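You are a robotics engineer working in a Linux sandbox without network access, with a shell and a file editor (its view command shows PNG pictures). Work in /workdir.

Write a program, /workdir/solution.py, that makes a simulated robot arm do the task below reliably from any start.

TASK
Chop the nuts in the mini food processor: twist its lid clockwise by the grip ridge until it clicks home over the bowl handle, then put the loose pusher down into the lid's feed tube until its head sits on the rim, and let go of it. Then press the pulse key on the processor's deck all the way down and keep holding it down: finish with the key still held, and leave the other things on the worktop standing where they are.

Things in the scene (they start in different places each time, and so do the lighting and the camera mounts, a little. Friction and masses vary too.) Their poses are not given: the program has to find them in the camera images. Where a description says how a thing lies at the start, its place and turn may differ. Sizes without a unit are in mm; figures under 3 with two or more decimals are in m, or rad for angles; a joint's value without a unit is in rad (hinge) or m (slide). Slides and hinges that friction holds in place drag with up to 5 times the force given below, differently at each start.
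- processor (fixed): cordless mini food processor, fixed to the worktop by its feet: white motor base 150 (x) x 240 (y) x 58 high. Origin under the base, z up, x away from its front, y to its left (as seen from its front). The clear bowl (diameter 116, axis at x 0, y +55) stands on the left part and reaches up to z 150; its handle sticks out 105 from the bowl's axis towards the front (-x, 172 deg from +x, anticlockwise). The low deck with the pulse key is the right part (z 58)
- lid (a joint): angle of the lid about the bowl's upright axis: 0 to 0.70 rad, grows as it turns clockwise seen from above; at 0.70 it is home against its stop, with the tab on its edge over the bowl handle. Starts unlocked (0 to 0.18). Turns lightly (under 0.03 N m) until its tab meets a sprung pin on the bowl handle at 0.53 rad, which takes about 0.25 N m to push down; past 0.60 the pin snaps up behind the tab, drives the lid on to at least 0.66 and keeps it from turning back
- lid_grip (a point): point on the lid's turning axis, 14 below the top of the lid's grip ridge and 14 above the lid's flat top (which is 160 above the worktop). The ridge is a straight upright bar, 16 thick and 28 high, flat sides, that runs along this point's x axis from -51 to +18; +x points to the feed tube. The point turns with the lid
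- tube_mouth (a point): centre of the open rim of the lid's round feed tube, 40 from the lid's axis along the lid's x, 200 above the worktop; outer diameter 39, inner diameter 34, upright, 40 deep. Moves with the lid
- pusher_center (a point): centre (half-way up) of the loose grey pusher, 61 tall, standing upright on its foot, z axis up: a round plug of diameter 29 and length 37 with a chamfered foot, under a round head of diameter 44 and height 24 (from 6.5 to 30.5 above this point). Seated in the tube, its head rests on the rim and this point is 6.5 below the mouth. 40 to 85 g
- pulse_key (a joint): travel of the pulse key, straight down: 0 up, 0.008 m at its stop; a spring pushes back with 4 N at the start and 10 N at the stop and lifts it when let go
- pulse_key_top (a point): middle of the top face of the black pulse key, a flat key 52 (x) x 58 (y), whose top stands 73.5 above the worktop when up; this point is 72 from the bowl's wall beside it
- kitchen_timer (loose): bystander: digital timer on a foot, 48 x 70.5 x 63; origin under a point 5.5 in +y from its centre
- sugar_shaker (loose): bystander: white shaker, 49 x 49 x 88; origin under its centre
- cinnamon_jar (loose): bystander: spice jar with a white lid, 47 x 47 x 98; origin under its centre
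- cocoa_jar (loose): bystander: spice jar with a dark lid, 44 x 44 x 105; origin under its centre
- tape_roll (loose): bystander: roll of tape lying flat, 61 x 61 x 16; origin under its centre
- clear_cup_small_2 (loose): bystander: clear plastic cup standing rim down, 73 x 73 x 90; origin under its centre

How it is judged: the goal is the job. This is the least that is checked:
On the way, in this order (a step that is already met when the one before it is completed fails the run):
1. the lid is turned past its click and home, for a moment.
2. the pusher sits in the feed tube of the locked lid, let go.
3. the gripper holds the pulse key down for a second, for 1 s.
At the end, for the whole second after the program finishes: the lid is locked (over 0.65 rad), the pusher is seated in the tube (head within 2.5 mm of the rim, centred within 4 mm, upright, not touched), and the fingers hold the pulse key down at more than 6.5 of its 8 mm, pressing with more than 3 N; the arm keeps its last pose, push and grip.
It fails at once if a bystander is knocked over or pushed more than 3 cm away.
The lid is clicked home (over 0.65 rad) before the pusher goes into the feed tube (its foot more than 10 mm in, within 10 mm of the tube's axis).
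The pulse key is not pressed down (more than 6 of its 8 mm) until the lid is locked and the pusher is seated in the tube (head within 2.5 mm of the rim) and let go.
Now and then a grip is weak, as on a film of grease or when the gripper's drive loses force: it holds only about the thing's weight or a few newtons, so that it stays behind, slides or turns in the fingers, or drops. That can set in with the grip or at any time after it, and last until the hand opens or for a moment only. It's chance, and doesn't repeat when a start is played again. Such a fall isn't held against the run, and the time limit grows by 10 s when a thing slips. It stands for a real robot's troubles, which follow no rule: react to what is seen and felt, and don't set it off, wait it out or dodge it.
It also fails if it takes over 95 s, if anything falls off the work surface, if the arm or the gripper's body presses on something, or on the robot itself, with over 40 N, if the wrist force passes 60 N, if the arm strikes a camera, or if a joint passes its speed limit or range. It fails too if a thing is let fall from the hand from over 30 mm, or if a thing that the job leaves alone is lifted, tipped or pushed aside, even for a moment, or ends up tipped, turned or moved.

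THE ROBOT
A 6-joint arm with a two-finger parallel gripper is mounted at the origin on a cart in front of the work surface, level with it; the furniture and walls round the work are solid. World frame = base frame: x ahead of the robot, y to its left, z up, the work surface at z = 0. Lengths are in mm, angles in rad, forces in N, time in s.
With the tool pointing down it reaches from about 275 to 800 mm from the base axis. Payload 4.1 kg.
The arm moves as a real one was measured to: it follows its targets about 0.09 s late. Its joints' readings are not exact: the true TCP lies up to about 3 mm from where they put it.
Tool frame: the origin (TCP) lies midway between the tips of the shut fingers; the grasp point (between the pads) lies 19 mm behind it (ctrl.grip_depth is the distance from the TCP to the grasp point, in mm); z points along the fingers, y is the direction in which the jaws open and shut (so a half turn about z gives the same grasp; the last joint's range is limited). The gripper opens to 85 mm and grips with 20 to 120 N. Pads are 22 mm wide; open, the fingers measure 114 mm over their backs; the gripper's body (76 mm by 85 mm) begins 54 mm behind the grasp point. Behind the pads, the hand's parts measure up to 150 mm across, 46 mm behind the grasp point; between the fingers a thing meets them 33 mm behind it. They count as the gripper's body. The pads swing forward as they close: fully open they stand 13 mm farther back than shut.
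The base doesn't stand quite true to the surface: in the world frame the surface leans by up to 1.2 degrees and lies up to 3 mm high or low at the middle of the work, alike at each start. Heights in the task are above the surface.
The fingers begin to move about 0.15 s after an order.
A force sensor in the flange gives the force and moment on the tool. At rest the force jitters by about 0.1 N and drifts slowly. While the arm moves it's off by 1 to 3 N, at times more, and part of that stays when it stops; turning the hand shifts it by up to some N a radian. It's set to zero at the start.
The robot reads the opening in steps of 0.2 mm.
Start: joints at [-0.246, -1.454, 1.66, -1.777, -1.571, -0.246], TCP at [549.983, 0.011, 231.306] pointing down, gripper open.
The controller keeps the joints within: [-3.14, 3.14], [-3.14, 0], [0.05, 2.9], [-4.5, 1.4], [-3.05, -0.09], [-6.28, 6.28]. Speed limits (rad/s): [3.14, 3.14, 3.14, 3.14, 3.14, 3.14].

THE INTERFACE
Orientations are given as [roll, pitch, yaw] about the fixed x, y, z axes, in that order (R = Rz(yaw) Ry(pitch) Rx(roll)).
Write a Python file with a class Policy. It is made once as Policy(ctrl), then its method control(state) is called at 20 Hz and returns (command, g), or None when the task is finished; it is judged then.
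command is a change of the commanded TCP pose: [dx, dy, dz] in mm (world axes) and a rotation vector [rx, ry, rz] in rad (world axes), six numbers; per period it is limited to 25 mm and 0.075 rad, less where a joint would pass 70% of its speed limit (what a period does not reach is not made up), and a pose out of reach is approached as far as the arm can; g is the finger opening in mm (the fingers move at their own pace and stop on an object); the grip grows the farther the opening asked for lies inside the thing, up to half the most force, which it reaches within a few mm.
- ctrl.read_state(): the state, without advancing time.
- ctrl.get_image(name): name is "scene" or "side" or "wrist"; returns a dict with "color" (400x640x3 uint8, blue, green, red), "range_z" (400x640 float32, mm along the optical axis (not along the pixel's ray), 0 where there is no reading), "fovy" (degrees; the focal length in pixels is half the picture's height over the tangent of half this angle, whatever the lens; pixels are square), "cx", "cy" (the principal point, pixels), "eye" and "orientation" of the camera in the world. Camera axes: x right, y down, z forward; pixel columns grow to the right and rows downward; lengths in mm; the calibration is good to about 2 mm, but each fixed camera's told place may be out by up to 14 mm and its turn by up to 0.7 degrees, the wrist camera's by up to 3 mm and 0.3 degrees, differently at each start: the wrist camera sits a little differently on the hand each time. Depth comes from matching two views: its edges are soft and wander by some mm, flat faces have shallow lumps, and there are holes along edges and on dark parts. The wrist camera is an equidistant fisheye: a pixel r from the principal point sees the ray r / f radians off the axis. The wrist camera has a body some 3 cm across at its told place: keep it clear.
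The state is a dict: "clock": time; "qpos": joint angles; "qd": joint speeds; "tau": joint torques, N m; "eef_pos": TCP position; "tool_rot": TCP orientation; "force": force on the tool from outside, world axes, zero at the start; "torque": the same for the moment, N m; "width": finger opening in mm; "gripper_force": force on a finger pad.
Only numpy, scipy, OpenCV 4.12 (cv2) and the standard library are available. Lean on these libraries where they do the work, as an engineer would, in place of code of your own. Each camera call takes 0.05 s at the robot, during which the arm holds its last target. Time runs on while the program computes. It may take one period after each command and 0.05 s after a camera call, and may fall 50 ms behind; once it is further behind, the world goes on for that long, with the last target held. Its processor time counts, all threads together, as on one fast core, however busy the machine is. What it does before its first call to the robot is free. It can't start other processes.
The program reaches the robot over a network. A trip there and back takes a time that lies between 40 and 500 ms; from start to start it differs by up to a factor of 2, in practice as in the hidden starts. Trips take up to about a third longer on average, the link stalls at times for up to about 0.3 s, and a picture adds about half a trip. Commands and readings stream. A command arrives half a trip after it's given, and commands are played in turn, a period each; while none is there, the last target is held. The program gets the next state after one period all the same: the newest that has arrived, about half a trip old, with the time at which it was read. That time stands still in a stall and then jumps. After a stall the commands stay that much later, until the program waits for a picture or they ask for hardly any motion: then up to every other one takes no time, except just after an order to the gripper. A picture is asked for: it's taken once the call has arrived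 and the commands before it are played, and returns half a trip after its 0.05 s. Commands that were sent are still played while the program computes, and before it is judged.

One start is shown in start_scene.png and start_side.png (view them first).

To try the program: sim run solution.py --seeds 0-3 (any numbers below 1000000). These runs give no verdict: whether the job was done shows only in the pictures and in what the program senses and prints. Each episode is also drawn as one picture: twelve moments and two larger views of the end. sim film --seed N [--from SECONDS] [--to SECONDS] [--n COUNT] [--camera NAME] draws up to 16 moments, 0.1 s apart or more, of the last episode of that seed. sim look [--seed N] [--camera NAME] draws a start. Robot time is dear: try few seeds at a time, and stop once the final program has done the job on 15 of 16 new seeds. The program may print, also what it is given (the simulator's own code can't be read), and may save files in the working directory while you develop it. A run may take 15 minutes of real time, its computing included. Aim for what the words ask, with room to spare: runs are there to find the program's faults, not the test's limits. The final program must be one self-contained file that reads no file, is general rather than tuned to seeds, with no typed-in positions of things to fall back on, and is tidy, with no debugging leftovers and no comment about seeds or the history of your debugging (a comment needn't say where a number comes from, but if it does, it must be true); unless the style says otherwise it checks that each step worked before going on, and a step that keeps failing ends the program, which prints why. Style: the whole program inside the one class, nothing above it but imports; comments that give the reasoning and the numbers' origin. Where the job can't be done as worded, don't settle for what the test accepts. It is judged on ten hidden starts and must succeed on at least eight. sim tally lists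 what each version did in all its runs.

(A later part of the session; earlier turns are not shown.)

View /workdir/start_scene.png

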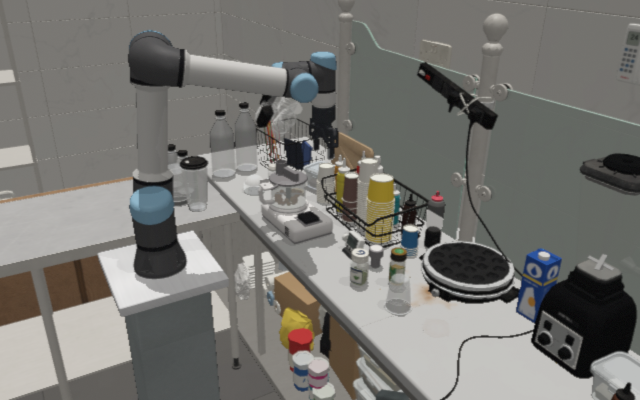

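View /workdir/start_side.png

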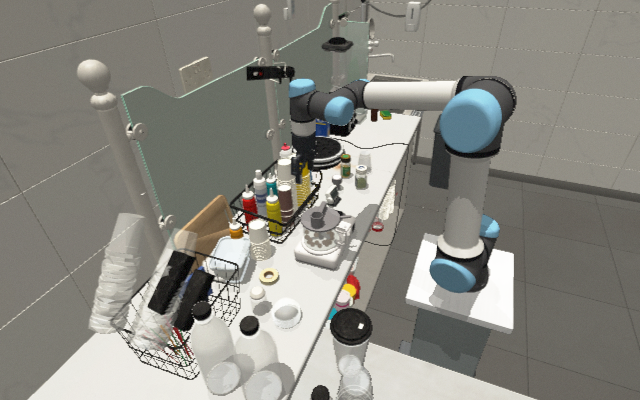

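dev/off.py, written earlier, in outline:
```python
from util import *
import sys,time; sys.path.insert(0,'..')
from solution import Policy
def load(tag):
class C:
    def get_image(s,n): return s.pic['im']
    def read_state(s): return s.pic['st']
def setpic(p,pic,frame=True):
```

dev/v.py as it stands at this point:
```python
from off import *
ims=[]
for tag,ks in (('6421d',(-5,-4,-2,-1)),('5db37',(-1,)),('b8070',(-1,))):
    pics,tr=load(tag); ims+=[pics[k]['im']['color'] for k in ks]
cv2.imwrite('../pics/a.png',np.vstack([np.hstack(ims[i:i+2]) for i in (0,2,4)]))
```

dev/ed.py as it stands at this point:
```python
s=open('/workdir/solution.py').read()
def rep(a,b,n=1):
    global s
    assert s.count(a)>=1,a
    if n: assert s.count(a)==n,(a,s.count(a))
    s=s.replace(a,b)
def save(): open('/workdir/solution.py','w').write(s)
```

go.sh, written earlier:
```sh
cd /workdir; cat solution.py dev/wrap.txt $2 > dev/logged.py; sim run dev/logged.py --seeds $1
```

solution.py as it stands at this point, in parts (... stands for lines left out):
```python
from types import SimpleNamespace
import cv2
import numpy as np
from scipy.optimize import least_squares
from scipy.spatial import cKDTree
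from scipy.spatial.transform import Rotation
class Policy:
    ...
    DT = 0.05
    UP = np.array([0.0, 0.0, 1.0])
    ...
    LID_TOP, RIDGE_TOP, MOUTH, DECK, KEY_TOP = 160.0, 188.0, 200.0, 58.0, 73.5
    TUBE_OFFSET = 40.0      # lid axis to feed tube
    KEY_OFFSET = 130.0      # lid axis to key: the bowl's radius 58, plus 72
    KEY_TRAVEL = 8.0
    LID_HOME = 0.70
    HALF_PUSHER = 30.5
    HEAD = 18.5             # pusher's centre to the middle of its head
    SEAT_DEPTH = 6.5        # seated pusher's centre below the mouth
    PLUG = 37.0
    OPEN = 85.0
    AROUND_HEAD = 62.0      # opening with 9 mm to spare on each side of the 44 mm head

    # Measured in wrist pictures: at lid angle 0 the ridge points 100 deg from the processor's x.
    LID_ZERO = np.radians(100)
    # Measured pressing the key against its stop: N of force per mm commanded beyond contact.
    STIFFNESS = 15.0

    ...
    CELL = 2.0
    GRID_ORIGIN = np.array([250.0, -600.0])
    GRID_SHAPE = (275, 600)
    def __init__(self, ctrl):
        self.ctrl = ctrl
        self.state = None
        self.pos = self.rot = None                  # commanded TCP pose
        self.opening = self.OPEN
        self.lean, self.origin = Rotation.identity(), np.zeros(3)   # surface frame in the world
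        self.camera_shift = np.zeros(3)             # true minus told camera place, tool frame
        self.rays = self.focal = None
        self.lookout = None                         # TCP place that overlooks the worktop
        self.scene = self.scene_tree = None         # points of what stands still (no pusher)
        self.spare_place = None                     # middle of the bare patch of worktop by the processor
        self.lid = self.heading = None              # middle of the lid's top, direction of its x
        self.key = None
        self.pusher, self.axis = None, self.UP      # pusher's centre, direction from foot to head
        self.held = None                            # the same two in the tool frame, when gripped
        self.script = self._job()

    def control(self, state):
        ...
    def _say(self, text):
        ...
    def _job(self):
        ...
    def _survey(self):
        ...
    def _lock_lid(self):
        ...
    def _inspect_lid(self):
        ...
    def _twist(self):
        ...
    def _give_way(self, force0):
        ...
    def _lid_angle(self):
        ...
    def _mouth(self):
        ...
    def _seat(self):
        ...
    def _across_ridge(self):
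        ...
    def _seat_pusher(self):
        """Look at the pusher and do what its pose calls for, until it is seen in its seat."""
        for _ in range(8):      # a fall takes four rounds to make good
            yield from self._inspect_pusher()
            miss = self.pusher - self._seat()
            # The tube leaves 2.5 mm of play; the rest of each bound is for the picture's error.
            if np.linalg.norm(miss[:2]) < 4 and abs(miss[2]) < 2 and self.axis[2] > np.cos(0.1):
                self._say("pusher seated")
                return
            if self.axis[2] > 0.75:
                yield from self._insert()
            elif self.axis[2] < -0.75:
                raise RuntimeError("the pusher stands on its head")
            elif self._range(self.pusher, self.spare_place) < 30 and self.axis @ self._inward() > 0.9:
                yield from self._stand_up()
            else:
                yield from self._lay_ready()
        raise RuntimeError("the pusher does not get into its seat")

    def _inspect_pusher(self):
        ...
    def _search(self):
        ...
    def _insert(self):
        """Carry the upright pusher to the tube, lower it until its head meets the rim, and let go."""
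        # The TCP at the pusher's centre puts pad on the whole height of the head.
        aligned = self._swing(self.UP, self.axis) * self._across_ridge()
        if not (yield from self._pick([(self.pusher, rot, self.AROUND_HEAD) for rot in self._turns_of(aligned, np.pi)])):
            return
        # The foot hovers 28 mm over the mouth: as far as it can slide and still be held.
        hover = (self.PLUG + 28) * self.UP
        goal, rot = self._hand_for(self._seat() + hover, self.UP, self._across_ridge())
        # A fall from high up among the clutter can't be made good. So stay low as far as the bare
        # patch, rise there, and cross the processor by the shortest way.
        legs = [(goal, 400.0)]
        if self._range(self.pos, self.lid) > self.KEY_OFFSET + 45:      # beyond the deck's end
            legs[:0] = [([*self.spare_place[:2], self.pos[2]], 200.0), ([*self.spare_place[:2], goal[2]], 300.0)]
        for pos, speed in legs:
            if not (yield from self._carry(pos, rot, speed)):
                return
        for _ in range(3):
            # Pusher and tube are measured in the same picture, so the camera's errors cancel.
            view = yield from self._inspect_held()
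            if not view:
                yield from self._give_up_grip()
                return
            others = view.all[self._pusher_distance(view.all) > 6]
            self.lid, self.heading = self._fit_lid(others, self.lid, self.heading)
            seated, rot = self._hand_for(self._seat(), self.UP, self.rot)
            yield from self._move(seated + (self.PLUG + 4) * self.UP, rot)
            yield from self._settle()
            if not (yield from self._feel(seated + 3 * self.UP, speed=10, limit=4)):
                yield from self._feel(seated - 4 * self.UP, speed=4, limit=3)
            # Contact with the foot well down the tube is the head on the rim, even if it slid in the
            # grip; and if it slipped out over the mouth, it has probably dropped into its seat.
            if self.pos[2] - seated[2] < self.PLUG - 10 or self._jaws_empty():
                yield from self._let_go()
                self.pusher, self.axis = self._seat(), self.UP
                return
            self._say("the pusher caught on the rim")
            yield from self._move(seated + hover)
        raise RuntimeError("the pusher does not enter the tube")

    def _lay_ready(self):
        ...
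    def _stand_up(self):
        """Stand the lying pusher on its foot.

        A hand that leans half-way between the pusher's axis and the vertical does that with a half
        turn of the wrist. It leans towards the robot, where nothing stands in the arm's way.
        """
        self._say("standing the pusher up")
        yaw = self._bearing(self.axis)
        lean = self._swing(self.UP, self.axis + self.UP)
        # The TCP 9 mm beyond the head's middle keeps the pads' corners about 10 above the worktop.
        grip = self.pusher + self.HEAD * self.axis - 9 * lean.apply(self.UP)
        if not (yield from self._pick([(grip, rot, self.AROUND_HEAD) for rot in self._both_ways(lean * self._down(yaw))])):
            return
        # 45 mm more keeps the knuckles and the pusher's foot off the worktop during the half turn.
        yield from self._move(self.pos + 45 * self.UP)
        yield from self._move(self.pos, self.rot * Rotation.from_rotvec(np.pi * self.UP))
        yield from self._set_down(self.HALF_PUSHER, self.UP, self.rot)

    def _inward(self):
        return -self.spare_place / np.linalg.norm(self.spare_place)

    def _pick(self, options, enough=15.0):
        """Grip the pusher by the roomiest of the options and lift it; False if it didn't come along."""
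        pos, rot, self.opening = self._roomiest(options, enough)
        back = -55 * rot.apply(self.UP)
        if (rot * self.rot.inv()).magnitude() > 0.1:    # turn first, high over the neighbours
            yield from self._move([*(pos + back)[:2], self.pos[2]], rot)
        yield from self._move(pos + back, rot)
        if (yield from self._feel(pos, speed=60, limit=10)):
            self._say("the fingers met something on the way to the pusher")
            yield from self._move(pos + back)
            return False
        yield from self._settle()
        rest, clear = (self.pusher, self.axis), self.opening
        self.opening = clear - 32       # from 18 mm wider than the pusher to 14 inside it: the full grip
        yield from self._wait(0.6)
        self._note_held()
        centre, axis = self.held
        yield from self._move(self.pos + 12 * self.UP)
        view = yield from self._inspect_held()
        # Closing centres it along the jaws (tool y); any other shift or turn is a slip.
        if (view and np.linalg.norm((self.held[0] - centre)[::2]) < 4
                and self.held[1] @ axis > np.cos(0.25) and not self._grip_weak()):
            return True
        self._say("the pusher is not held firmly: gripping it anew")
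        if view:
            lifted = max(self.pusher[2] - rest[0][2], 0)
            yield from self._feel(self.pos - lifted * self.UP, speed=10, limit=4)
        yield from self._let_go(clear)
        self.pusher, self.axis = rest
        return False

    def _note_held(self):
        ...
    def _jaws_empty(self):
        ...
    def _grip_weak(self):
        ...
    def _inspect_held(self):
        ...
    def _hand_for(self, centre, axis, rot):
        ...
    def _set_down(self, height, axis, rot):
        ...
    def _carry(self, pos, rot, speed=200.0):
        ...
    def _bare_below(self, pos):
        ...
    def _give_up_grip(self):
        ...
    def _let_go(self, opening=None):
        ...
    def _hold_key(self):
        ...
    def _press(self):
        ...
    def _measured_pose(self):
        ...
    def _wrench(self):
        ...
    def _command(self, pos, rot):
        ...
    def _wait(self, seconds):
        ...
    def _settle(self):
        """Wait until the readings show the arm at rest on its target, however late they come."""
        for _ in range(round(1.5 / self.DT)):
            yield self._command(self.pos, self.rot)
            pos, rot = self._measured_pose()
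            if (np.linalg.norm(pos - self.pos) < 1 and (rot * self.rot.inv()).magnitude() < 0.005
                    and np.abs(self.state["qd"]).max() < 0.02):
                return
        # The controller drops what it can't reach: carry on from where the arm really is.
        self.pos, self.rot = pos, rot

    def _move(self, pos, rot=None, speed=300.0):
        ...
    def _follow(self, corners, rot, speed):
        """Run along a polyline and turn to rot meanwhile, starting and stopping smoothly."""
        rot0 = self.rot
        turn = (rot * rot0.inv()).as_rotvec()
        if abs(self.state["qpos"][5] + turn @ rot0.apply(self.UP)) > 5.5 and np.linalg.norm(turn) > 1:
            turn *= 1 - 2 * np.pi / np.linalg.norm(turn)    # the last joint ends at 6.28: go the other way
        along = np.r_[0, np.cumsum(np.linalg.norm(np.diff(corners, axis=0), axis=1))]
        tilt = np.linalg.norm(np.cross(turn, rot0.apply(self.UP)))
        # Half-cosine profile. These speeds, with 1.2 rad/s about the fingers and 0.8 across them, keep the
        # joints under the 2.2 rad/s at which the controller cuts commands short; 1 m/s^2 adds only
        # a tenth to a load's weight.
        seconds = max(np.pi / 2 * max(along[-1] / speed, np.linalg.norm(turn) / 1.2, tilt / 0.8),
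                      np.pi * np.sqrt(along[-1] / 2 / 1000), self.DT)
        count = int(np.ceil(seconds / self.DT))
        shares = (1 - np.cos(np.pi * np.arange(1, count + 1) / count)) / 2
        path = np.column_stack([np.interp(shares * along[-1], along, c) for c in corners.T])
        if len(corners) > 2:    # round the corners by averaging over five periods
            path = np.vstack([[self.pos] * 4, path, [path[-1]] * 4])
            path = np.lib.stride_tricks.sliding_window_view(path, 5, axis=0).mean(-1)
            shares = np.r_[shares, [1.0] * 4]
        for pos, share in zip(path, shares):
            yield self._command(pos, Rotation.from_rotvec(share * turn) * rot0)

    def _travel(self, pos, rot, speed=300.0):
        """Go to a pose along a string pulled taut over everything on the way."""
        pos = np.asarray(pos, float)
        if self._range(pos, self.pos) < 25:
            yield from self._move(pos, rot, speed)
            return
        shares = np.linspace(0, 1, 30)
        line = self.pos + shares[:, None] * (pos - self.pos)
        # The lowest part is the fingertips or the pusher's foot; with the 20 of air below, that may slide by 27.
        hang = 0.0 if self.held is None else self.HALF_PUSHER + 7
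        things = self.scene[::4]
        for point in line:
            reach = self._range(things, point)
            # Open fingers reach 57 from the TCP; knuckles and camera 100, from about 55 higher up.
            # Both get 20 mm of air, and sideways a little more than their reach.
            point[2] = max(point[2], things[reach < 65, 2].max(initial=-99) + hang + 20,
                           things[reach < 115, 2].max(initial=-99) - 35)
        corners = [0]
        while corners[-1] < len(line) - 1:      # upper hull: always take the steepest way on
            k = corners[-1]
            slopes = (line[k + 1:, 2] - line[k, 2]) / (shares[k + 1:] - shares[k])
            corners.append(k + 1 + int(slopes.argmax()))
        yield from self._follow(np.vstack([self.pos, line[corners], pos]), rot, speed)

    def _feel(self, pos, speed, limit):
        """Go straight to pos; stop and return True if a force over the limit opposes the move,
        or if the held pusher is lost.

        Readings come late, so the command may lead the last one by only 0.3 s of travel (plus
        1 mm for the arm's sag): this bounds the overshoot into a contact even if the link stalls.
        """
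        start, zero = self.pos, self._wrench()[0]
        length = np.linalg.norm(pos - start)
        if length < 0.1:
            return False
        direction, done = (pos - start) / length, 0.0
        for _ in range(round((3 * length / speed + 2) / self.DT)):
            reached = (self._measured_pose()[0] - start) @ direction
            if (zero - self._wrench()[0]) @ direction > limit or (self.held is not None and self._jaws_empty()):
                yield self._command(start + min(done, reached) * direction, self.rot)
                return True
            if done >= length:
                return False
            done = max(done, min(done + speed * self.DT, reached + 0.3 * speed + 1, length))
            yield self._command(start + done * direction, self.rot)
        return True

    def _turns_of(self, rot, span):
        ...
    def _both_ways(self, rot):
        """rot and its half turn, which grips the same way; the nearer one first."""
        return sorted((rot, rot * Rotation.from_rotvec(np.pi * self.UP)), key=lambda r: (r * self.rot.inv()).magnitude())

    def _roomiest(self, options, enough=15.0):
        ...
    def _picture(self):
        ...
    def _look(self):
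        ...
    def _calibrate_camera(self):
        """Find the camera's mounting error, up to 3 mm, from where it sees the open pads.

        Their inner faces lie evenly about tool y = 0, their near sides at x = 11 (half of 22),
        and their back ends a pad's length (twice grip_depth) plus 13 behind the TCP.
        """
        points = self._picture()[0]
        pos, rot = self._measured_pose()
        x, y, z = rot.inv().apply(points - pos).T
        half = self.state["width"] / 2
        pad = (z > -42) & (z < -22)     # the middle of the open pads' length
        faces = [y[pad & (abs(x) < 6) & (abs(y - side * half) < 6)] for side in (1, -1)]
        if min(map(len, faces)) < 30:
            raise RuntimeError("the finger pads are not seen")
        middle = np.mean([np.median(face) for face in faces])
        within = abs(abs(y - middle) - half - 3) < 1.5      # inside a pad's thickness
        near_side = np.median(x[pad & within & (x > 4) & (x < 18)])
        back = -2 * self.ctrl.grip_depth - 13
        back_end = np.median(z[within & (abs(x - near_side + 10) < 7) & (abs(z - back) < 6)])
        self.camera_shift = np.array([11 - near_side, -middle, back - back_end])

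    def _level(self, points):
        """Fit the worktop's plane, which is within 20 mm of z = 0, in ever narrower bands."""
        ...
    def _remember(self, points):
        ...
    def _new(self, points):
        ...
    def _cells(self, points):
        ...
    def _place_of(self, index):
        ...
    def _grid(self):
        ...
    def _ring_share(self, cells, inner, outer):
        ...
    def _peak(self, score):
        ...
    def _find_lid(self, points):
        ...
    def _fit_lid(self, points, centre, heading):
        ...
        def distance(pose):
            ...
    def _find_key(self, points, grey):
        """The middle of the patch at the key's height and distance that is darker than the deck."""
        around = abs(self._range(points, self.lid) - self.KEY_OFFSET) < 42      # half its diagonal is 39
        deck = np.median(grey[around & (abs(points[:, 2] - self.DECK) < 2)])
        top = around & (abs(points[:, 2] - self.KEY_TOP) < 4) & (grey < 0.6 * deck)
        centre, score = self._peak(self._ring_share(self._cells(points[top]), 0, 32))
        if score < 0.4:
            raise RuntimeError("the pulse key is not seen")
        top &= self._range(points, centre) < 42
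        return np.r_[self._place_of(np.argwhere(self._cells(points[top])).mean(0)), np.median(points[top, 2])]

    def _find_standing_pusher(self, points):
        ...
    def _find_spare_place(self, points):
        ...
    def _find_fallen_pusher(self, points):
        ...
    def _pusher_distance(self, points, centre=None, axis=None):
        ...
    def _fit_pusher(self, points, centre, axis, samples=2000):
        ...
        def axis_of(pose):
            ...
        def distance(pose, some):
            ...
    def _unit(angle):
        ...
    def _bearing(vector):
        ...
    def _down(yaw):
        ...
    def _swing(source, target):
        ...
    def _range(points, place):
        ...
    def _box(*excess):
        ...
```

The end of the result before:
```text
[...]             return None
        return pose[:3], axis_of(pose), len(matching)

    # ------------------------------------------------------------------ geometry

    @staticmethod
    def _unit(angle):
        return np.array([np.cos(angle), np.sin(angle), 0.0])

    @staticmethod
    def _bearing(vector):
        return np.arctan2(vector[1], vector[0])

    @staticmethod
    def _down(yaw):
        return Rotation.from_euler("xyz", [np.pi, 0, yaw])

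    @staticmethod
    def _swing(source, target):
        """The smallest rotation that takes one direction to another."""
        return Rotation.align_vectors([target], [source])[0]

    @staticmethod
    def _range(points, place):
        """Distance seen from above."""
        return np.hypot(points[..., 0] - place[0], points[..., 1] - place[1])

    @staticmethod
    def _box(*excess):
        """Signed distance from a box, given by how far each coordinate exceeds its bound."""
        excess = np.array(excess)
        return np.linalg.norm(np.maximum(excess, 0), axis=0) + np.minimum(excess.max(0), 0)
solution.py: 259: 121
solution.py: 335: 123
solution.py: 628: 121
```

```bash
cd /workdir/dev; cat > v.py <<'E'
from off import *
np.set_printoptions(suppress=True,precision=1,linewidth=200)
pics,tr=load('6421d'); p=boot(pics)
for k,pc in enumerate(pics): print(k,pc['where'],pc['pos'],pc['st']['width'])
c=np.array([454.2,-208.6,19.1]); a=np.array([-0.742,0.639,0.204])
setpic(p,pics[5]); p.pusher=np.array([535.9,-261.8,31.2]); p._remember(p._look().sound)
setpic(p,pics[-2]); p.pusher=c; p.axis=a; p._remember(p._look().sound)
yaw=p._bearing(a); lean=p._swing(p.UP,a+p.UP); grip=c+18.5*a-9*lean.apply(p.UP)
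for rot in p._both_ways(lean*p._down(yaw)):
    near = p.scene[(p._range(p.scene, grip) < 220)]-grip; opening=62
    x,y,z=rot.inv().apply(near).T
    parts = [p._box(abs(x) - 13, abs(abs(y) - opening / 2 - 7) - 7.5, z),p._box(abs(x) - 20, abs(y) - 75, z + 57),p._box(np.hypot(x, y) - 45, z + 73),p._box(np.hypot(x - 83, y + 20) - 22, z + 120)]
    for d in parts: print(round(d.min(),1),(d<2).sum(),near[d.argmin()]+grip, p.rot.inv().apply(near[d.argmin()]+grip-p.pos))
cv2.imwrite('../pics/a.png',pics[-2]['im']['color'])
E
python3 v.py
```

```text
[ 3.   0.4 -1.3]
[487.5  57.7 159.8] 0.08723612088889787 [457.6 -67.8  73.4] [ 537.9 -260.1   30.7] [ 451. -221.    0.] 44445
0 ['_job', '_survey', '_survey', '_calibrate_camera', '_picture'] [420.    0.  301.3] 85.0
1 ['_job', '_survey', '_survey', '_look', '_picture'] [420.    0.  301.3] 85.0
2 ['_job', '_survey', '_survey', '_look', '_picture'] [419.9  -5.  301.1] 85.0
3 ['_job', '_lock_lid', '_inspect_lid', '_look', '_picture'] [493.3  97.3 239.8] 85.0
4 ['_job', '_lock_lid', '_inspect_lid', '_look', '_picture'] [516.3  85.8 239.3] 85.0
5 ['_job', '_seat_pusher', '_inspect_pusher', '_look', '_picture'] [ 537.9 -260.1  125.7] 85.0
6 ['_job', '_seat_pusher', '_insert', '_pick', '_pick', '_inspect_held', '_look', '_picture'] [ 535.9 -261.8   43.2] 42.330000000000005
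7 ['_job', '_seat_pusher', '_inspect_pusher', '_look', '_picture'] [ 484.7 -237.5  125.5] 85.0
8 ['_job', '_seat_pusher', '_inspect_pusher', '_look', '_picture'] [ 453.7 -208.2  114.3] 85.0
9 ['_job', '_seat_pusher', '_inspect_pusher', '_look', '_picture'] [ 453.7 -208.2  114.3] 85.0
25.3 0 [ 435.2 -104.3   59.3] [-62.5  85.1  55. ]
-1.9 149 [ 448.8 -107.5   59.2] [-69.6  73.1  55. ]
25.1 0 [ 422.8 -102.    58.6] [-55.6  95.6  55.6]
44.6 0 [379.4 -89.4  45.6] [-34.9 135.7  68.6]
25.3 0 [ 435.2 -104.3   59.3] [-62.5  85.1  55. ]
-1.9 149 [ 448.8 -107.5   59.2] [-69.6  73.1  55. ]
25.1 0 [ 422.8 -102.    58.6] [-55.6  95.6  55.6]
96.7 0 [ 462.1 -101.9   73.6] [-82.8  67.2  40.7]
```

```bash
cd /workdir/dev; python3 - <<'E'
import ed
from ed import rep, save
rep('''    def _inward(self):
        return -self.spare_place / np.linalg.norm(self.spare_place)
''','''    def _inward(self):
        """The direction, about towards the robot's side of the worktop, with room to lean at the bare patch."""
        if self.lean_bearing is None:
            options = [(self.spare_place + 12 * self._unit(bearing) + 15 * self.UP,
                        self._swing(self.UP, self._unit(bearing) + self.UP) * self._down(bearing), self.AROUND_HEAD)
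                       for bearing in np.pi + np.array([0, 0.25, -0.25, 0.5, -0.5])]
            self.lean_bearing = self._bearing(-self._roomiest(options)[1].apply(self.UP))
        return self._unit(self.lean_bearing)
''')
rep('''        self.lid = self.heading = None ''','''        self.lean_bearing = None                    # the way the hand can lean there
        self.lid = self.heading = None ''')
rep('''            elif self._range(self.pusher, self.spare_place) < 30 and self.axis @ self._inward() > 0.9:
''','''            elif self._range(self.pusher, self.spare_place) < 10 and self.axis @ self._inward() > 0.96:
''')
rep('''        yield from self._follow(np.vstack([self.pos, line[corners], pos]), rot, speed)
''','''        if (rot * self.rot.inv()).magnitude() < 0.1:
            yield from self._follow(np.vstack([self.pos, line[corners], pos]), rot, speed)
        else:                                   # turn only while clear of the things at either end
            yield from self._move(line[0], speed=speed)
            yield from self._follow(line[corners], rot, speed)
            yield from self._move(pos, speed=speed)
''')
rep('''back - back_end])
''','''back - back_end])
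        if not np.abs(self.camera_shift).max() < 6:
            raise RuntimeError("the wrist camera is not where it is said to be")
''')
rep('''        if not (yield from self._pick([(self.pusher, rot, self.AROUND_HEAD) for rot in self._turns_of(aligned, np.pi)])):
''','''        options = [(self.pusher, rot, self.AROUND_HEAD) for rot in self._turns_of(aligned, np.pi)]
        if not (yield from self._pick(options)):
''')
rep('''        if not (yield from self._pick([(grip, rot, self.AROUND_HEAD) for rot in self._both_ways(lean * self._down(yaw))])):
''','''        options = [(grip, rot, self.AROUND_HEAD) for rot in self._both_ways(lean * self._down(yaw))]
        if not (yield from self._pick(options)):
''')
rep('''        return sorted((rot, rot * Rotation.from_rotvec(np.pi * self.UP)), key=lambda r: (r * self.rot.inv()).magnitude())
''','''        both = rot, rot * Rotation.from_rotvec(np.pi * self.UP)
        return sorted(both, key=self._turn_to)

    def _turn_to(self, rot):
        return (rot * self.rot.inv()).magnitude()
''')
ed.s=ed.s.replace("if (rot * self.rot.inv()).magnitude()","if self._turn_to(rot)").replace("and (rot * self.rot.inv()).magnitude()","and self._turn_to(rot)")
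rep('''            if (np.linalg.norm(pos - self.pos) < 1 and self._turn_to(rot) < 0.005
                    and np.abs(self.state["qd"]).max() < 0.02):
''','''            still = np.abs(self.state["qd"]).max() < 0.02
            if still and np.linalg.norm(pos - self.pos) < 1 and self._turn_to(rot) < 0.005:
''')
rep("# a fall takes four rounds to make good","# a run with a fall takes up to six rounds")
rep('''    PLUG = 37.0
    OPEN = 85.0
''','''    PLUG = 37.0             # length of the pusher's plug
    OPEN = 85.0             # the gripper's widest opening
''')
rep('''        # Half-cosine profile. These speeds, with 1.2 rad/s about the fingers and 0.8 across them, keep the
        # joints under the 2.2 rad/s at which the controller cuts commands short; 1 m/s^2 adds only
        # a tenth to a load's weight.''','''        # Half-cosine profile. Up to 400 mm/s, 1.2 rad/s about the fingers and 0.8 across them, the
        # joints stay under the 2.2 rad/s at which the controller cuts commands short. 1 m/s^2 adds
        # only a tenth to a load's weight.''')
rep('''        """Go straight to pos; stop and return True if a force over the limit opposes the move,
        or if the held pusher is lost.
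''','''        """Go straight to pos; stop and return True on meeting a force over the limit, or losing the pusher.
''')
save()
E
python3 - <<'E'
from off import *
import io,contextlib
for tag in '80a73 95e40 7b067 d26bf 7d925 f4b70 6421d 5db37 b8070 cf856 b176f dcc2b f16fc bb521'.split():
    pics=load(tag)[0]
    with contextlib.redirect_stdout(io.StringIO()): p=boot(pics)
    out=[]
    for pc in [pics[2]]+[q for q in pics if '_hold_key' in q['where']]:
        setpic(p,pc); v=p._look(); P,g=v.sound,v.grey
        around=abs(p._range(P,p.lid)-130)<42; deck=np.median(g[around&(abs(P[:,2]-58)<2)])
        out.append(round(np.percentile(g[(p._range(P,p.key)<22)&(abs(P[:,2]-73.5)<4)],98)/deck,2))
    print(tag,np.array(out),np.degrees(p._bearing(p._inward())).round())
E
cd ..;sed -i "s/'6421d':(1,0.9)/'6421d':(1,0.7)/" dev/weak.txt; sh dev/go.sh 10 dev/weak.txt | grep -v "_find_st\|  lid"
```

```text
80a73 [0.35 0.33] -166.0
95e40 [0.21 0.33] -180.0
7b067 [0.38 0.26] -180.0
d26bf [0.31 0.29] -180.0
7d925 [0.25 0.35] -180.0
f4b70 [0.25 0.25] -180.0
6421d [0.26] -180.0
5db37 [0.19 0.19] -180.0
b8070 [0.31 0.24] -180.0
cf856 [0.3  0.47] -180.0
b176f [0.43 0.45] -180.0
dcc2b [0.41 0.36] -180.0
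f16fc [0.35 0.35] -180.0
bb521 [0.22 0.23] -180.0
seed 10: ran (30.71 s, 1.43 s of it while the program computed)
  peaks (forces smoothed over 0.04 s; joint_speed as a share of its limit): {'wrist_N': 9.95, 'joint_speed': 0.44}
  printed:
    TAG 6421d
      1.5 s     shift [ 3.   0.4 -1.3] lid [487.  58. 160.] 0.087 key [458. -68.  73.] pusher [ 538. -260.   31.] spare [ 451. -221.    0.]
     15.1 s     fit _inspect_pusher [ 535.9 -261.5   31.2] [-0.01  -0.005  1.   ] n=2618 q=0.98 tool [ 2.4  0.4 94.5]
     20.9 s     fit _inspect_held [ 536.2 -261.8   42.6] [-0.004  0.003  1.   ] n=6727 q=0.99 tool [0.3 0.2 0.6]
    WEAK at [ 536. -262.  125.]
     23.7 s  the pusher slips in the fingers
     25.2 s     fit _inspect_pusher None
     28.7 s     fit _inspect_pusher [ 565.3 -149.    30.4] [-0.009 -0.01  -1.   ] n=1984 q=0.98 tool [-0.8  0.4 95.3]
     29.1 s     fit _inspect_pusher [ 565.2 -149.    30.3] [-0.014 -0.005 -1.   ] n=1978 q=0.98 tool [-0.7  0.4 95.4]
     29.1 s  stopped: the pusher stands on its head
seed 10 drawn, picture: /workdir/pics/film_34_10.png
1 run
```

```bash
cd /workdir/dev; python3 - <<'E'
import ed
from ed import rep, save
s=ed.s
a=s.index("        # The lowest part is the fingertips or"); b=s.index("        corners = [0]")
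ed.s=s[:a]+'''        # Each part as (reach from the TCP, height above it), both with some 10 to 20 mm of air: the
        # fingers, 15 thick; the knuckles and the camera; the pusher's foot, which may slide by 27.
        if self.held is None:
            parts = [(self.OPEN / 2 + 25, -20), (115, 35)]
        else:
            parts = [(self.state["width"] / 2 + 25, -20), (115, 35), (38, -self.HALF_PUSHER - 27)]
        things = self.scene[::4]
        for point in line:
            away = self._range(things, point)
            point[2] = max(point[2], *(things[away < reach, 2].max(initial=-99) - height for reach, height in parts))
'''+s[b:]
rep("(grey < 0.6 * deck)","(grey < 0.75 * deck)")
rep('''        deck = np.median(grey[around & (abs(points[:, 2] - self.DECK) < 2)])
''','''        deck = np.median(grey[around & (abs(points[:, 2] - self.DECK) < 2)])
        # The key was measured at 0.2 to 0.5 of the deck's grey value, depending on the light.
''')
save()
E
cat > low.txt <<'E'
    at = None; n = 0; forced = False
    def _carry(s, pos, rot, speed=200.0):
        if s.at is None: s.at = s.state['clock'] + 0.9
        return (yield from _Base._carry(s, pos, rot, speed))
    def _command(s, pos, rot):
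        c, g = _Base._command(s, pos, rot)
        if s.at is not None and s.state['clock'] > s.at and s.n < 5:
            s.n += 1; g = 47.0
            if s.n == 1: print('DROP at', pos.round(0))
        return c, g
    def _pick(s, options, enough=15.0):
        if enough == 5.0 and not s.forced:
            s.forced = True; options = [o for o in options if o[2] == 47.0]
        return (yield from _Base._pick(s, options, enough))
E
cd ..; sh dev/go.sh 12-13 dev/low.txt | grep -v "_find_st\|  lid"
```

```text
seed 12: ran (81.18 s, 2.61 s of it while the program computed)
  peaks (forces smoothed over 0.04 s; joint_speed as a share of its limit): {'wrist_N': 18.27, 'joint_speed': 0.47}
  printed:
    TAG b8070
      1.6 s     shift [ 0.2 -1.4  1.5] lid [491. 119. 161.] 0.129 key [487. -11.  74.] pusher [ 455. -385.   31.] spare [ 479. -153.    0.]
     15.4 s     fit _inspect_pusher [ 452.5 -384.2   33. ] [-0.008  0.003  1.   ] n=2736 q=0.98 tool [ 0.6  2.5 93.4]
     19.3 s     fit _inspect_held [ 452.9 -385.4   35.2] [-0.008  0.003  1.   ] n=6410 q=0.99 tool [ 1.2 -0.1  9.9]
     19.3 s  the pusher is not held firmly: gripping it anew
     22.2 s     fit _inspect_pusher [ 453.1 -384.8   33.1] [-0.01   0.007  1.   ] n=2702 q=0.98 tool [ 0.2 -0.9 94.9]
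     26.2 s     fit _inspect_held [ 453.3 -385.4   44.9] [-0.006  0.001  1.   ] n=7168 q=0.99 tool [ 0.6 -0.   0.1]
    DROP at [ 456. -361.   83.]
     28.1 s  the pusher slips in the fingers
     28.9 s     fit _inspect_pusher None
     30.5 s     fit _inspect_pusher [ 426.1 -302.9   21. ] [-0.605  0.769  0.203] n=3171 q=0.98 tool [-0.3  1.5 94.5]
     31.0 s     fit _inspect_pusher [ 425.4 -302.    21.2] [-0.606  0.768  0.208] n=3146 q=0.99 tool [-0.6  2.6 94.3]
     31.0 s  the pusher lies on its side: moving it into the open
     35.7 s     fit _inspect_held [ 425.3 -301.9   33.1] [-0.608  0.765  0.211] n=5036 q=0.99 tool [-16.    0.1 -11.1]
     38.6 s     fit _inspect_held [ 479.  -153.    43.9] [-0.98  -0.     0.197] n=5008 q=0.99 tool [-16.    0.1 -11. ]
     42.0 s     fit _inspect_pusher [ 479.3 -152.6   20.5] [-0.977 -0.016  0.214] n=3235 q=0.99 tool [ 0.3 -0.5 93.5]
     42.6 s     fit _inspect_pusher [ 479.9 -152.6   20.4] [-0.977 -0.011  0.213] n=3219 q=0.98 tool [ 0.9 -0.4 93.6]
     42.6 s  standing the pusher up
     47.2 s     fit _inspect_held [ 480.4 -152.5   32.2] [-0.977 -0.006  0.214] n=7038 q=0.99 tool [12.3  0.   6.4]
     52.9 s     fit _inspect_held [ 478.8 -153.    55.3] [0.005 0.004 1.   ] n=6994 q=0.99 tool [12.6  0.   6.4]
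     57.4 s     fit _inspect_pusher [ 478.2 -151.4   32.1] [-0.008 -0.002  1.   ] n=2736 q=0.98 tool [-0.9  1.5 93.4]
     60.3 s     fit _inspect_held [ 478.  -151.8   43.8] [-0.007  0.003  1.   ] n=7172 q=0.99 tool [ 0.4 -0.1  0.3]
     63.5 s     fit _inspect_held [513.1 152.6 258.7] [ 0.001 -0.001  1.   ] n=7158 q=0.99 tool [ 0.4 -0.   0.4]
     71.0 s     fit _inspect_pusher [512.9 153.5 194.1] [-0.008 -0.002  1.   ] n=2662 q=0.98 tool [-0.5  0.7 94.6]
     71.0 s  pusher seated
     79.8 s     key depth 7.2 F [-7.9  1.2 16. ]
     79.8 s  pulse key held down
seed 13: ran (25.58 s, 1.27 s of it while the program computed)
  peaks (forces smoothed over 0.04 s; joint_speed as a share of its limit): {'wrist_N': 5.03, 'joint_speed': 0.48}
  printed:
    TAG cf856
      1.6 s     shift [ 1.1 -3.   1.8] lid [471. 140. 160.] 0.141 key [476.  10.  73.] pusher [ 529. -352.   31.] spare [ 471. -131.    0.]
     15.6 s     fit _inspect_pusher [ 525.1 -352.9   29.8] [-0.002 -0.004  1.   ] n=2624 q=0.98 tool [ 2.6  2.8 96. ]
     19.1 s     fit _inspect_held [ 524.8 -353.2   41.3] [ 0.003 -0.004  1.   ] n=7093 q=0.99 tool [0.4 0.  0.5]
    DROP at [ 519. -329.   80.]
     20.9 s  the pusher slips in the fingers
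     22.0 s     fit _inspect_pusher None
     23.5 s     fit _inspect_pusher [ 495.1 -263.9   18.5] [-0.343  0.915  0.213] n=3014 q=0.98 tool [-0.8  1.9 94.7]
     24.1 s     fit _inspect_pusher [ 495.2 -264.3   18.4] [-0.339  0.916  0.214] n=3093 q=0.98 tool [-0.5  1.6 94.8]
     24.1 s  the pusher lies on its side: moving it into the open
     24.1 s  stopped: there is no room for the hand
seed 12 drawn, picture: /workdir/pics/film_36_12.png
seed 13 drawn, picture: /workdir/pics/film_36_13.png
2 run
```

```bash
cd /workdir/dev; cat > v.py <<'E'
from off import *
np.set_printoptions(suppress=True,precision=1,linewidth=200)
pics,tr=load('cf856'); p=boot(pics)
setpic(p,pics[5]); p.pusher=np.array([525.1,-352.9,29.8]); p._remember(p._look().sound)
setpic(p,pics[-2]); p.pusher=np.array([495.2,-264.3,18.4]); p.axis=np.array([-0.339,0.916,0.214]); p._remember(p._look().sound)
o=p._roomiest
def f(opts,e=15):
    if e==5:
      for pos,rot,opening in opts[:6]:
        near = p.scene[(p._range(p.scene, pos) < 220)&(p.scene[:,2]>pos[2]-3)]-pos; x,y,z=rot.inv().apply(near).T
        parts = [p._box(abs(x) - 13, abs(abs(y) - opening / 2 - 7) - 7.5, z),p._box(abs(x) - 20, abs(y) - 75, z + 57),p._box(np.hypot(x, y) - 45, z + 73),p._box(np.hypot(x - 83, y + 20) - 22, z + 120)]
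        print(opening,[(round(float(d.min()),1),int((d<2).sum()),(near[d.argmin()]+pos).round()) for d in parts])
    r=o(opts,e); print(r[0].round(),r[1].apply(p.UP).round(2),r[2]); return r
p._roomiest=f
cv2.imwrite('../pics/a.png',pics[-2]['im']['color'])
next(p._lay_ready())
E
python3 v.py
```

View /workdir/pics/a.png

```text
[ 1.1 -3.   1.8]
[471.  139.8 159.8] 0.14105416628059064 [476.   10.   73.3] [ 528.9 -351.9   30.8] [ 471. -131.    0.] 44433
 23.5 s  the pusher lies on its side: moving it into the open
[ 459. -131.   15.] [ 0.7  0.  -0.7] 62.0
62.0 [(-7.5, 301, array([ 452., -257.,   60.])), (3.0, 0, array([ 439., -258.,   64.])), (19.8, 0, array([ 439., -258.,   64.])), (43.0, 0, array([ 588., -337.,  103.]))]
62.0 [(-7.5, 301, array([ 452., -257.,   60.])), (3.0, 0, array([ 439., -258.,   64.])), (19.8, 0, array([ 439., -258.,   64.])), (87.7, 0, array([ 440., -254.,   62.]))]
79.0 [(20.3, 0, array([ 456., -252.,   56.])), (16.5, 0, array([ 460., -271.,   60.])), (13.5, 0, array([ 465., -308.,   61.])), (57.0, 0, array([ 450., -317.,   63.]))]
79.0 [(20.3, 0, array([ 456., -252.,   56.])), (16.5, 0, array([ 460., -271.,   60.])), (13.5, 0, array([ 465., -308.,   61.])), (9.2, 0, array([ 601., -241.,  118.]))]
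47.0 [(-1.6, 37, array([ 463., -282.,   57.])), (0.5, 79, array([ 448., -291.,   64.])), (17.1, 0, array([ 452., -287.,   64.])), (28.7, 0, array([ 588., -343.,  105.]))]
47.0 [(-1.6, 37, array([ 463., -282.,   57.])), (0.5, 79, array([ 448., -291.,   64.])), (17.1, 0, array([ 452., -287.,   64.])), (69.7, 0, array([ 439., -258.,   64.]))]
[ 494. -262.    7.] [-0.1  0.2 -1. ] 79.0
```

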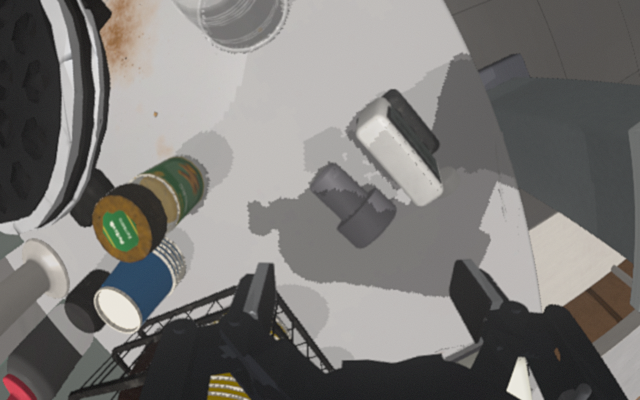

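```bash
cd /workdir; awk 'length>120{print FILENAME": "FNR": "length}' solution.py; sim run solution.py --seeds 100-107 | grep -v drawn
```

```text
seed 100: ran (42.55 s, 1.12 s of it while the program computed)
  peaks (forces smoothed over 0.04 s; joint_speed as a share of its limit): {'wrist_N': 19.14, 'joint_speed': 0.48}
  printed:
     11.9 s  lid locked at 0.70 rad
     31.8 s  pusher seated
     41.2 s  pulse key held down
seed 101: ran (54.72 s, 1.5 s of it while the program computed)
  peaks (forces smoothed over 0.04 s; joint_speed as a share of its limit): {'wrist_N': 17.61, 'joint_speed': 0.46}
  printed:
     12.2 s  lid locked at 0.69 rad
     21.0 s  the pusher is not held firmly: gripping it anew
     43.8 s  pusher seated
     53.4 s  pulse key held down
seed 102: ran (42.68 s, 0.89 s of it while the program computed)
  peaks (forces smoothed over 0.04 s; joint_speed as a share of its limit): {'wrist_N': 18.19, 'joint_speed': 0.44}
  printed:
     11.9 s  lid locked at 0.70 rad
     32.7 s  pusher seated
     41.3 s  pulse key held down
seed 103: ran (53.74 s, 1.07 s of it while the program computed)
  peaks (forces smoothed over 0.04 s; joint_speed as a share of its limit): {'wrist_N': 19.83, 'joint_speed': 0.46}
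  printed:
     11.9 s  lid locked at 0.69 rad
     20.2 s  the pusher slips in the fingers
     42.5 s  pusher seated
     52.3 s  pulse key held down
seed 104: ran (42.15 s, 1.05 s of it while the program computed)
  peaks (forces smoothed over 0.04 s; joint_speed as a share of its limit): {'wrist_N': 20.71, 'joint_speed': 0.49}
  printed:
     12.5 s  lid locked at 0.70 rad
     31.6 s  pusher seated
     40.7 s  pulse key held down
seed 105: ran (41.88 s, 1.2 s of it while the program computed)
  peaks (forces smoothed over 0.04 s; joint_speed as a share of its limit): {'wrist_N': 17.54, 'joint_speed': 0.49}
  printed:
     12.1 s  lid locked at 0.68 rad
     31.4 s  pusher seated
     40.5 s  pulse key held down
seed 106: ran (40.81 s, 0.92 s of it while the program computed)
  peaks (forces smoothed over 0.04 s; joint_speed as a share of its limit): {'wrist_N': 18.63, 'joint_speed': 0.44}
  printed:
     12.6 s  lid locked at 0.70 rad
     29.8 s  pusher seated
     39.4 s  pulse key held down
seed 107: ran (41.55 s, 0.87 s of it while the program computed)
  peaks (forces smoothed over 0.04 s; joint_speed as a share of its limit): {'wrist_N': 20.34, 'joint_speed': 0.55}
  printed:
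     11.7 s  lid locked at 0.69 rad
     30.4 s  pusher seated
     40.1 s  pulse key held down
8 run
```

```bash
cd /workdir; sim run solution.py --seeds 108-115 | grep -v drawn; ls -t pics | head -16; python3 - <<'E'
import cv2,glob,numpy as np,os
for name,rng in (('a',range(100,108)),('b',range(108,116))):
    t=[]
    for s in rng:
        f=max(glob.glob(f'/workdir/pics/film_*_{s}.png'),key=os.path.getmtime); im=cv2.imread(f)
        first=cv2.resize(im[40:225,90:270],None,fx=1.5,fy=1.5); last=cv2.resize(im[490:675,990:1170],None,fx=1.5,fy=1.5)
        side=cv2.resize(im[830:1070,760:990],(266,first.shape[0]))
        r=np.hstack([first,last,side]); cv2.putText(r,str(s),(5,20),0,0.7,(0,255,255),2); t.append(r)
    cv2.imwrite(f'/workdir/pics/{name}.png',np.vstack([np.hstack(t[i:i+2]) for i in range(0,8,2)]))
E
```

View /workdir/pics/a.png

View /workdir/pics/b.png

```text
seed 108: ran (51.14 s, 1.19 s of it while the program computed)
  peaks (forces smoothed over 0.04 s; joint_speed as a share of its limit): {'wrist_N': 19.24, 'joint_speed': 0.46}
  printed:
     12.3 s  lid locked at 0.69 rad
     19.0 s  the pusher is not held firmly: gripping it anew
     39.6 s  pusher seated
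     49.7 s  pulse key held down
seed 109: ran (49.32 s, 1.1 s of it while the program computed)
  peaks (forces smoothed over 0.04 s; joint_speed as a share of its limit): {'wrist_N': 20.68, 'joint_speed': 0.46}
  printed:
     12.4 s  lid locked at 0.71 rad
     38.0 s  pusher seated
     47.9 s  pulse key held down
seed 110: ran (40.87 s, 0.85 s of it while the program computed)
  peaks (forces smoothed over 0.04 s; joint_speed as a share of its limit): {'wrist_N': 20.36, 'joint_speed': 0.44}
  printed:
     12.2 s  lid locked at 0.70 rad
     30.7 s  pusher seated
     39.5 s  pulse key held down
seed 111: ran (47.52 s, 1.31 s of it while the program computed)
  peaks (forces smoothed over 0.04 s; joint_speed as a share of its limit): {'wrist_N': 18.07, 'joint_speed': 0.48}
  printed:
     11.8 s  lid locked at 0.69 rad
     18.3 s  the pusher is not held firmly: gripping it anew
     36.6 s  pusher seated
     46.1 s  pulse key held down
seed 112: ran (41.51 s, 1.11 s of it while the program computed)
  peaks (forces smoothed over 0.04 s; joint_speed as a share of its limit): {'wrist_N': 20.36, 'joint_speed': 0.47}
  printed:
     12.2 s  lid locked at 0.69 rad
     30.6 s  pusher seated
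     40.1 s  pulse key held down
seed 113: ran (43.52 s, 0.88 s of it while the program computed)
  peaks (forces smoothed over 0.04 s; joint_speed as a share of its limit): {'wrist_N': 19.51, 'joint_speed': 0.44}
  printed:
     11.9 s  lid locked at 0.70 rad
     33.7 s  pusher seated
     42.1 s  pulse key held down
seed 114: ran (42.82 s, 0.96 s of it while the program computed)
  peaks (forces smoothed over 0.04 s; joint_speed as a share of its limit): {'wrist_N': 19.15, 'joint_speed': 0.49}
  printed:
     11.9 s  lid locked at 0.69 rad
     31.9 s  pusher seated
     41.4 s  pulse key held down
seed 115: ran (47.07 s, 0.7 s of it while the program computed)
  peaks (forces smoothed over 0.04 s; joint_speed as a share of its limit): {'wrist_N': 18.44, 'joint_speed': 0.46}
  printed:
     12.2 s  lid locked at 0.70 rad
     35.5 s  pusher seated
     45.7 s  pulse key held down
8 run
film_52_115.png
film_52_114.png
film_52_113.png
film_52_112.png
film_52_111.png
film_52_110.png
film_52_109.png
film_52_108.png
film_44_107.png
film_44_106.png
film_44_105.png
film_44_104.png
film_44_103.png
film_44_102.png
film_44_101.png
film_44_100.png
```

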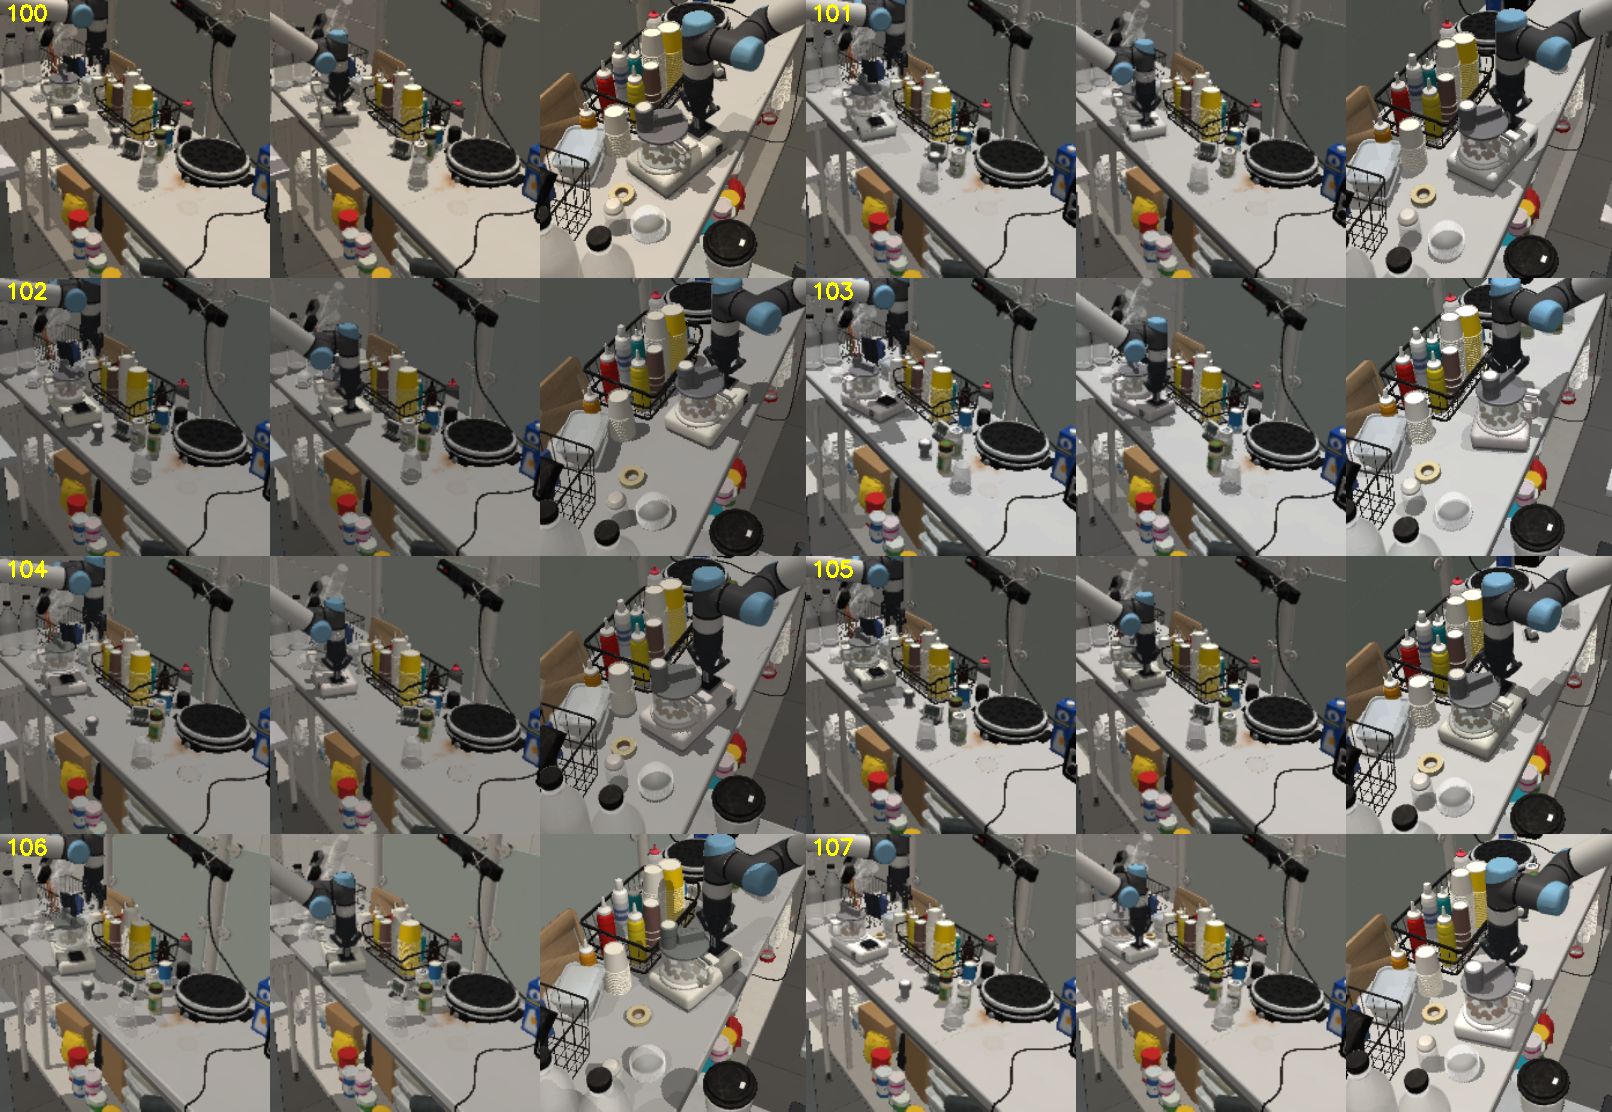

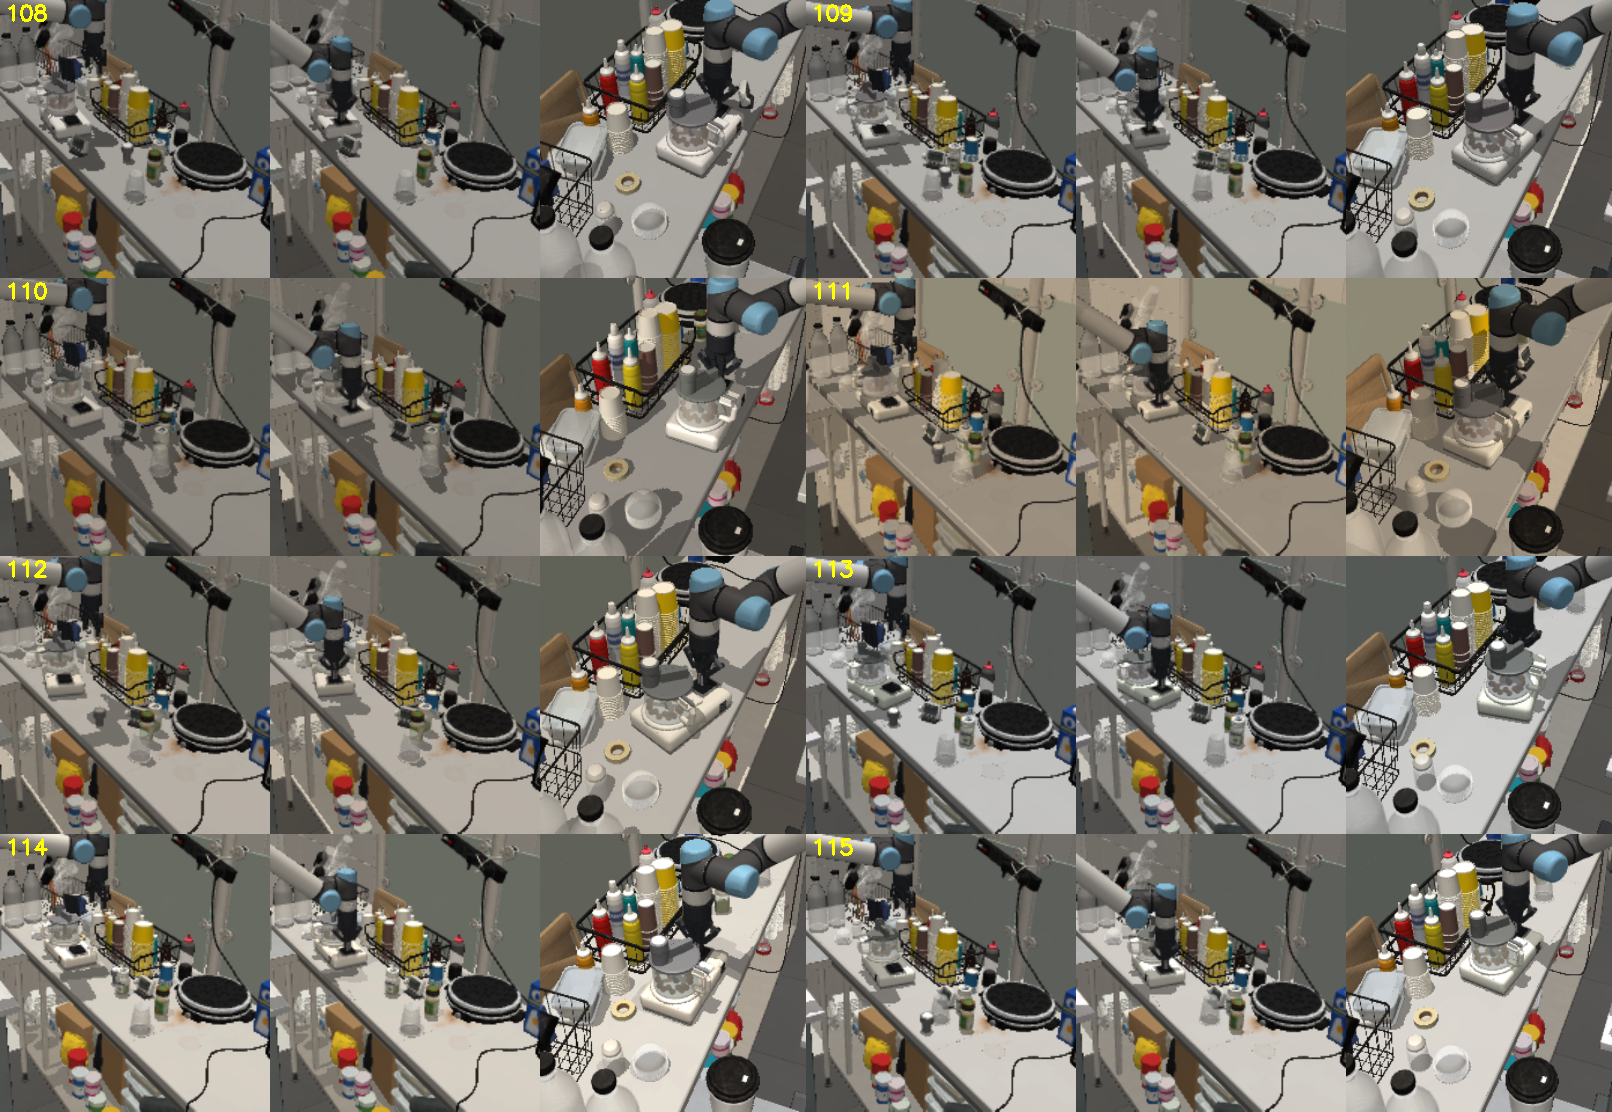

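```bash
cd /workdir; sim tally; grep -n -i "seed\|debug\|open(" solution.py; grep -n "^[a-z]" solution.py
```

```text
versions 1-2: 3 runs
version 3, dev/logged.py: 4 runs, on seeds 2-5; peak wrist force 31 N, highest fall 0 mm, largest shift of a thing to be left alone 0 mm
version 4, dev/logged.py: 3 runs, on seeds 2-4; peak wrist force 22 N, highest fall 97 mm, largest shift of a thing to be left alone 1 mm
version 5, dev/logged.py: 4 runs, on seeds 3-6; peak wrist force 31 N, highest fall 84 mm, largest shift of a thing to be left alone 0 mm
version 6, dev/logged.py: 8 runs, on seeds 10-17; peak wrist force 38 N, highest fall 0 mm, largest shift of a thing to be left alone 0 mm
version 7, dev/logged.py: 4 runs, on seeds 10-13; peak wrist force 28 N, highest fall 582 mm, largest shift of a thing to be left alone 0 mm
version 8, dev/logged.py: 4 runs, on seeds 10-13; peak wrist force 23 N, highest fall 138 mm, largest shift of a thing to be left alone 0 mm
version 9, dev/logged.py: 1 runs, on seeds 12; peak wrist force 18 N, highest fall 139 mm, largest shift of a thing to be left alone 0 mm
version 10, dev/logged.py: 1 runs, on seeds 12; peak wrist force 18 N, highest fall 152 mm, largest shift of a thing to be left alone 0 mm
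version 11, dev/logged.py: 1 runs, on seeds 10; peak wrist force 10 N, highest fall 80 mm, largest shift of a thing to be left alone 0 mm
version 12, dev/logged.py: 1 runs, on seeds 10; peak wrist force 10 N, highest fall 122 mm, largest shift of a thing to be left alone 0 mm
version 13, dev/logged.py: 2 runs, on seeds 12-13; peak wrist force 18 N, highest fall 34 mm, largest shift of a thing to be left alone 0 mm
version 14, solution.py as it stands: 16 runs, on seeds 100-115; peak wrist force 21 N, highest fall 0 mm, largest shift of a thing to be left alone 0 mm
1:from types import SimpleNamespace
3:import cv2
4:import numpy as np
5:from scipy.optimize import least_squares
6:from scipy.spatial import cKDTree
7:from scipy.spatial.transform import Rotation
10:class Policy:
```

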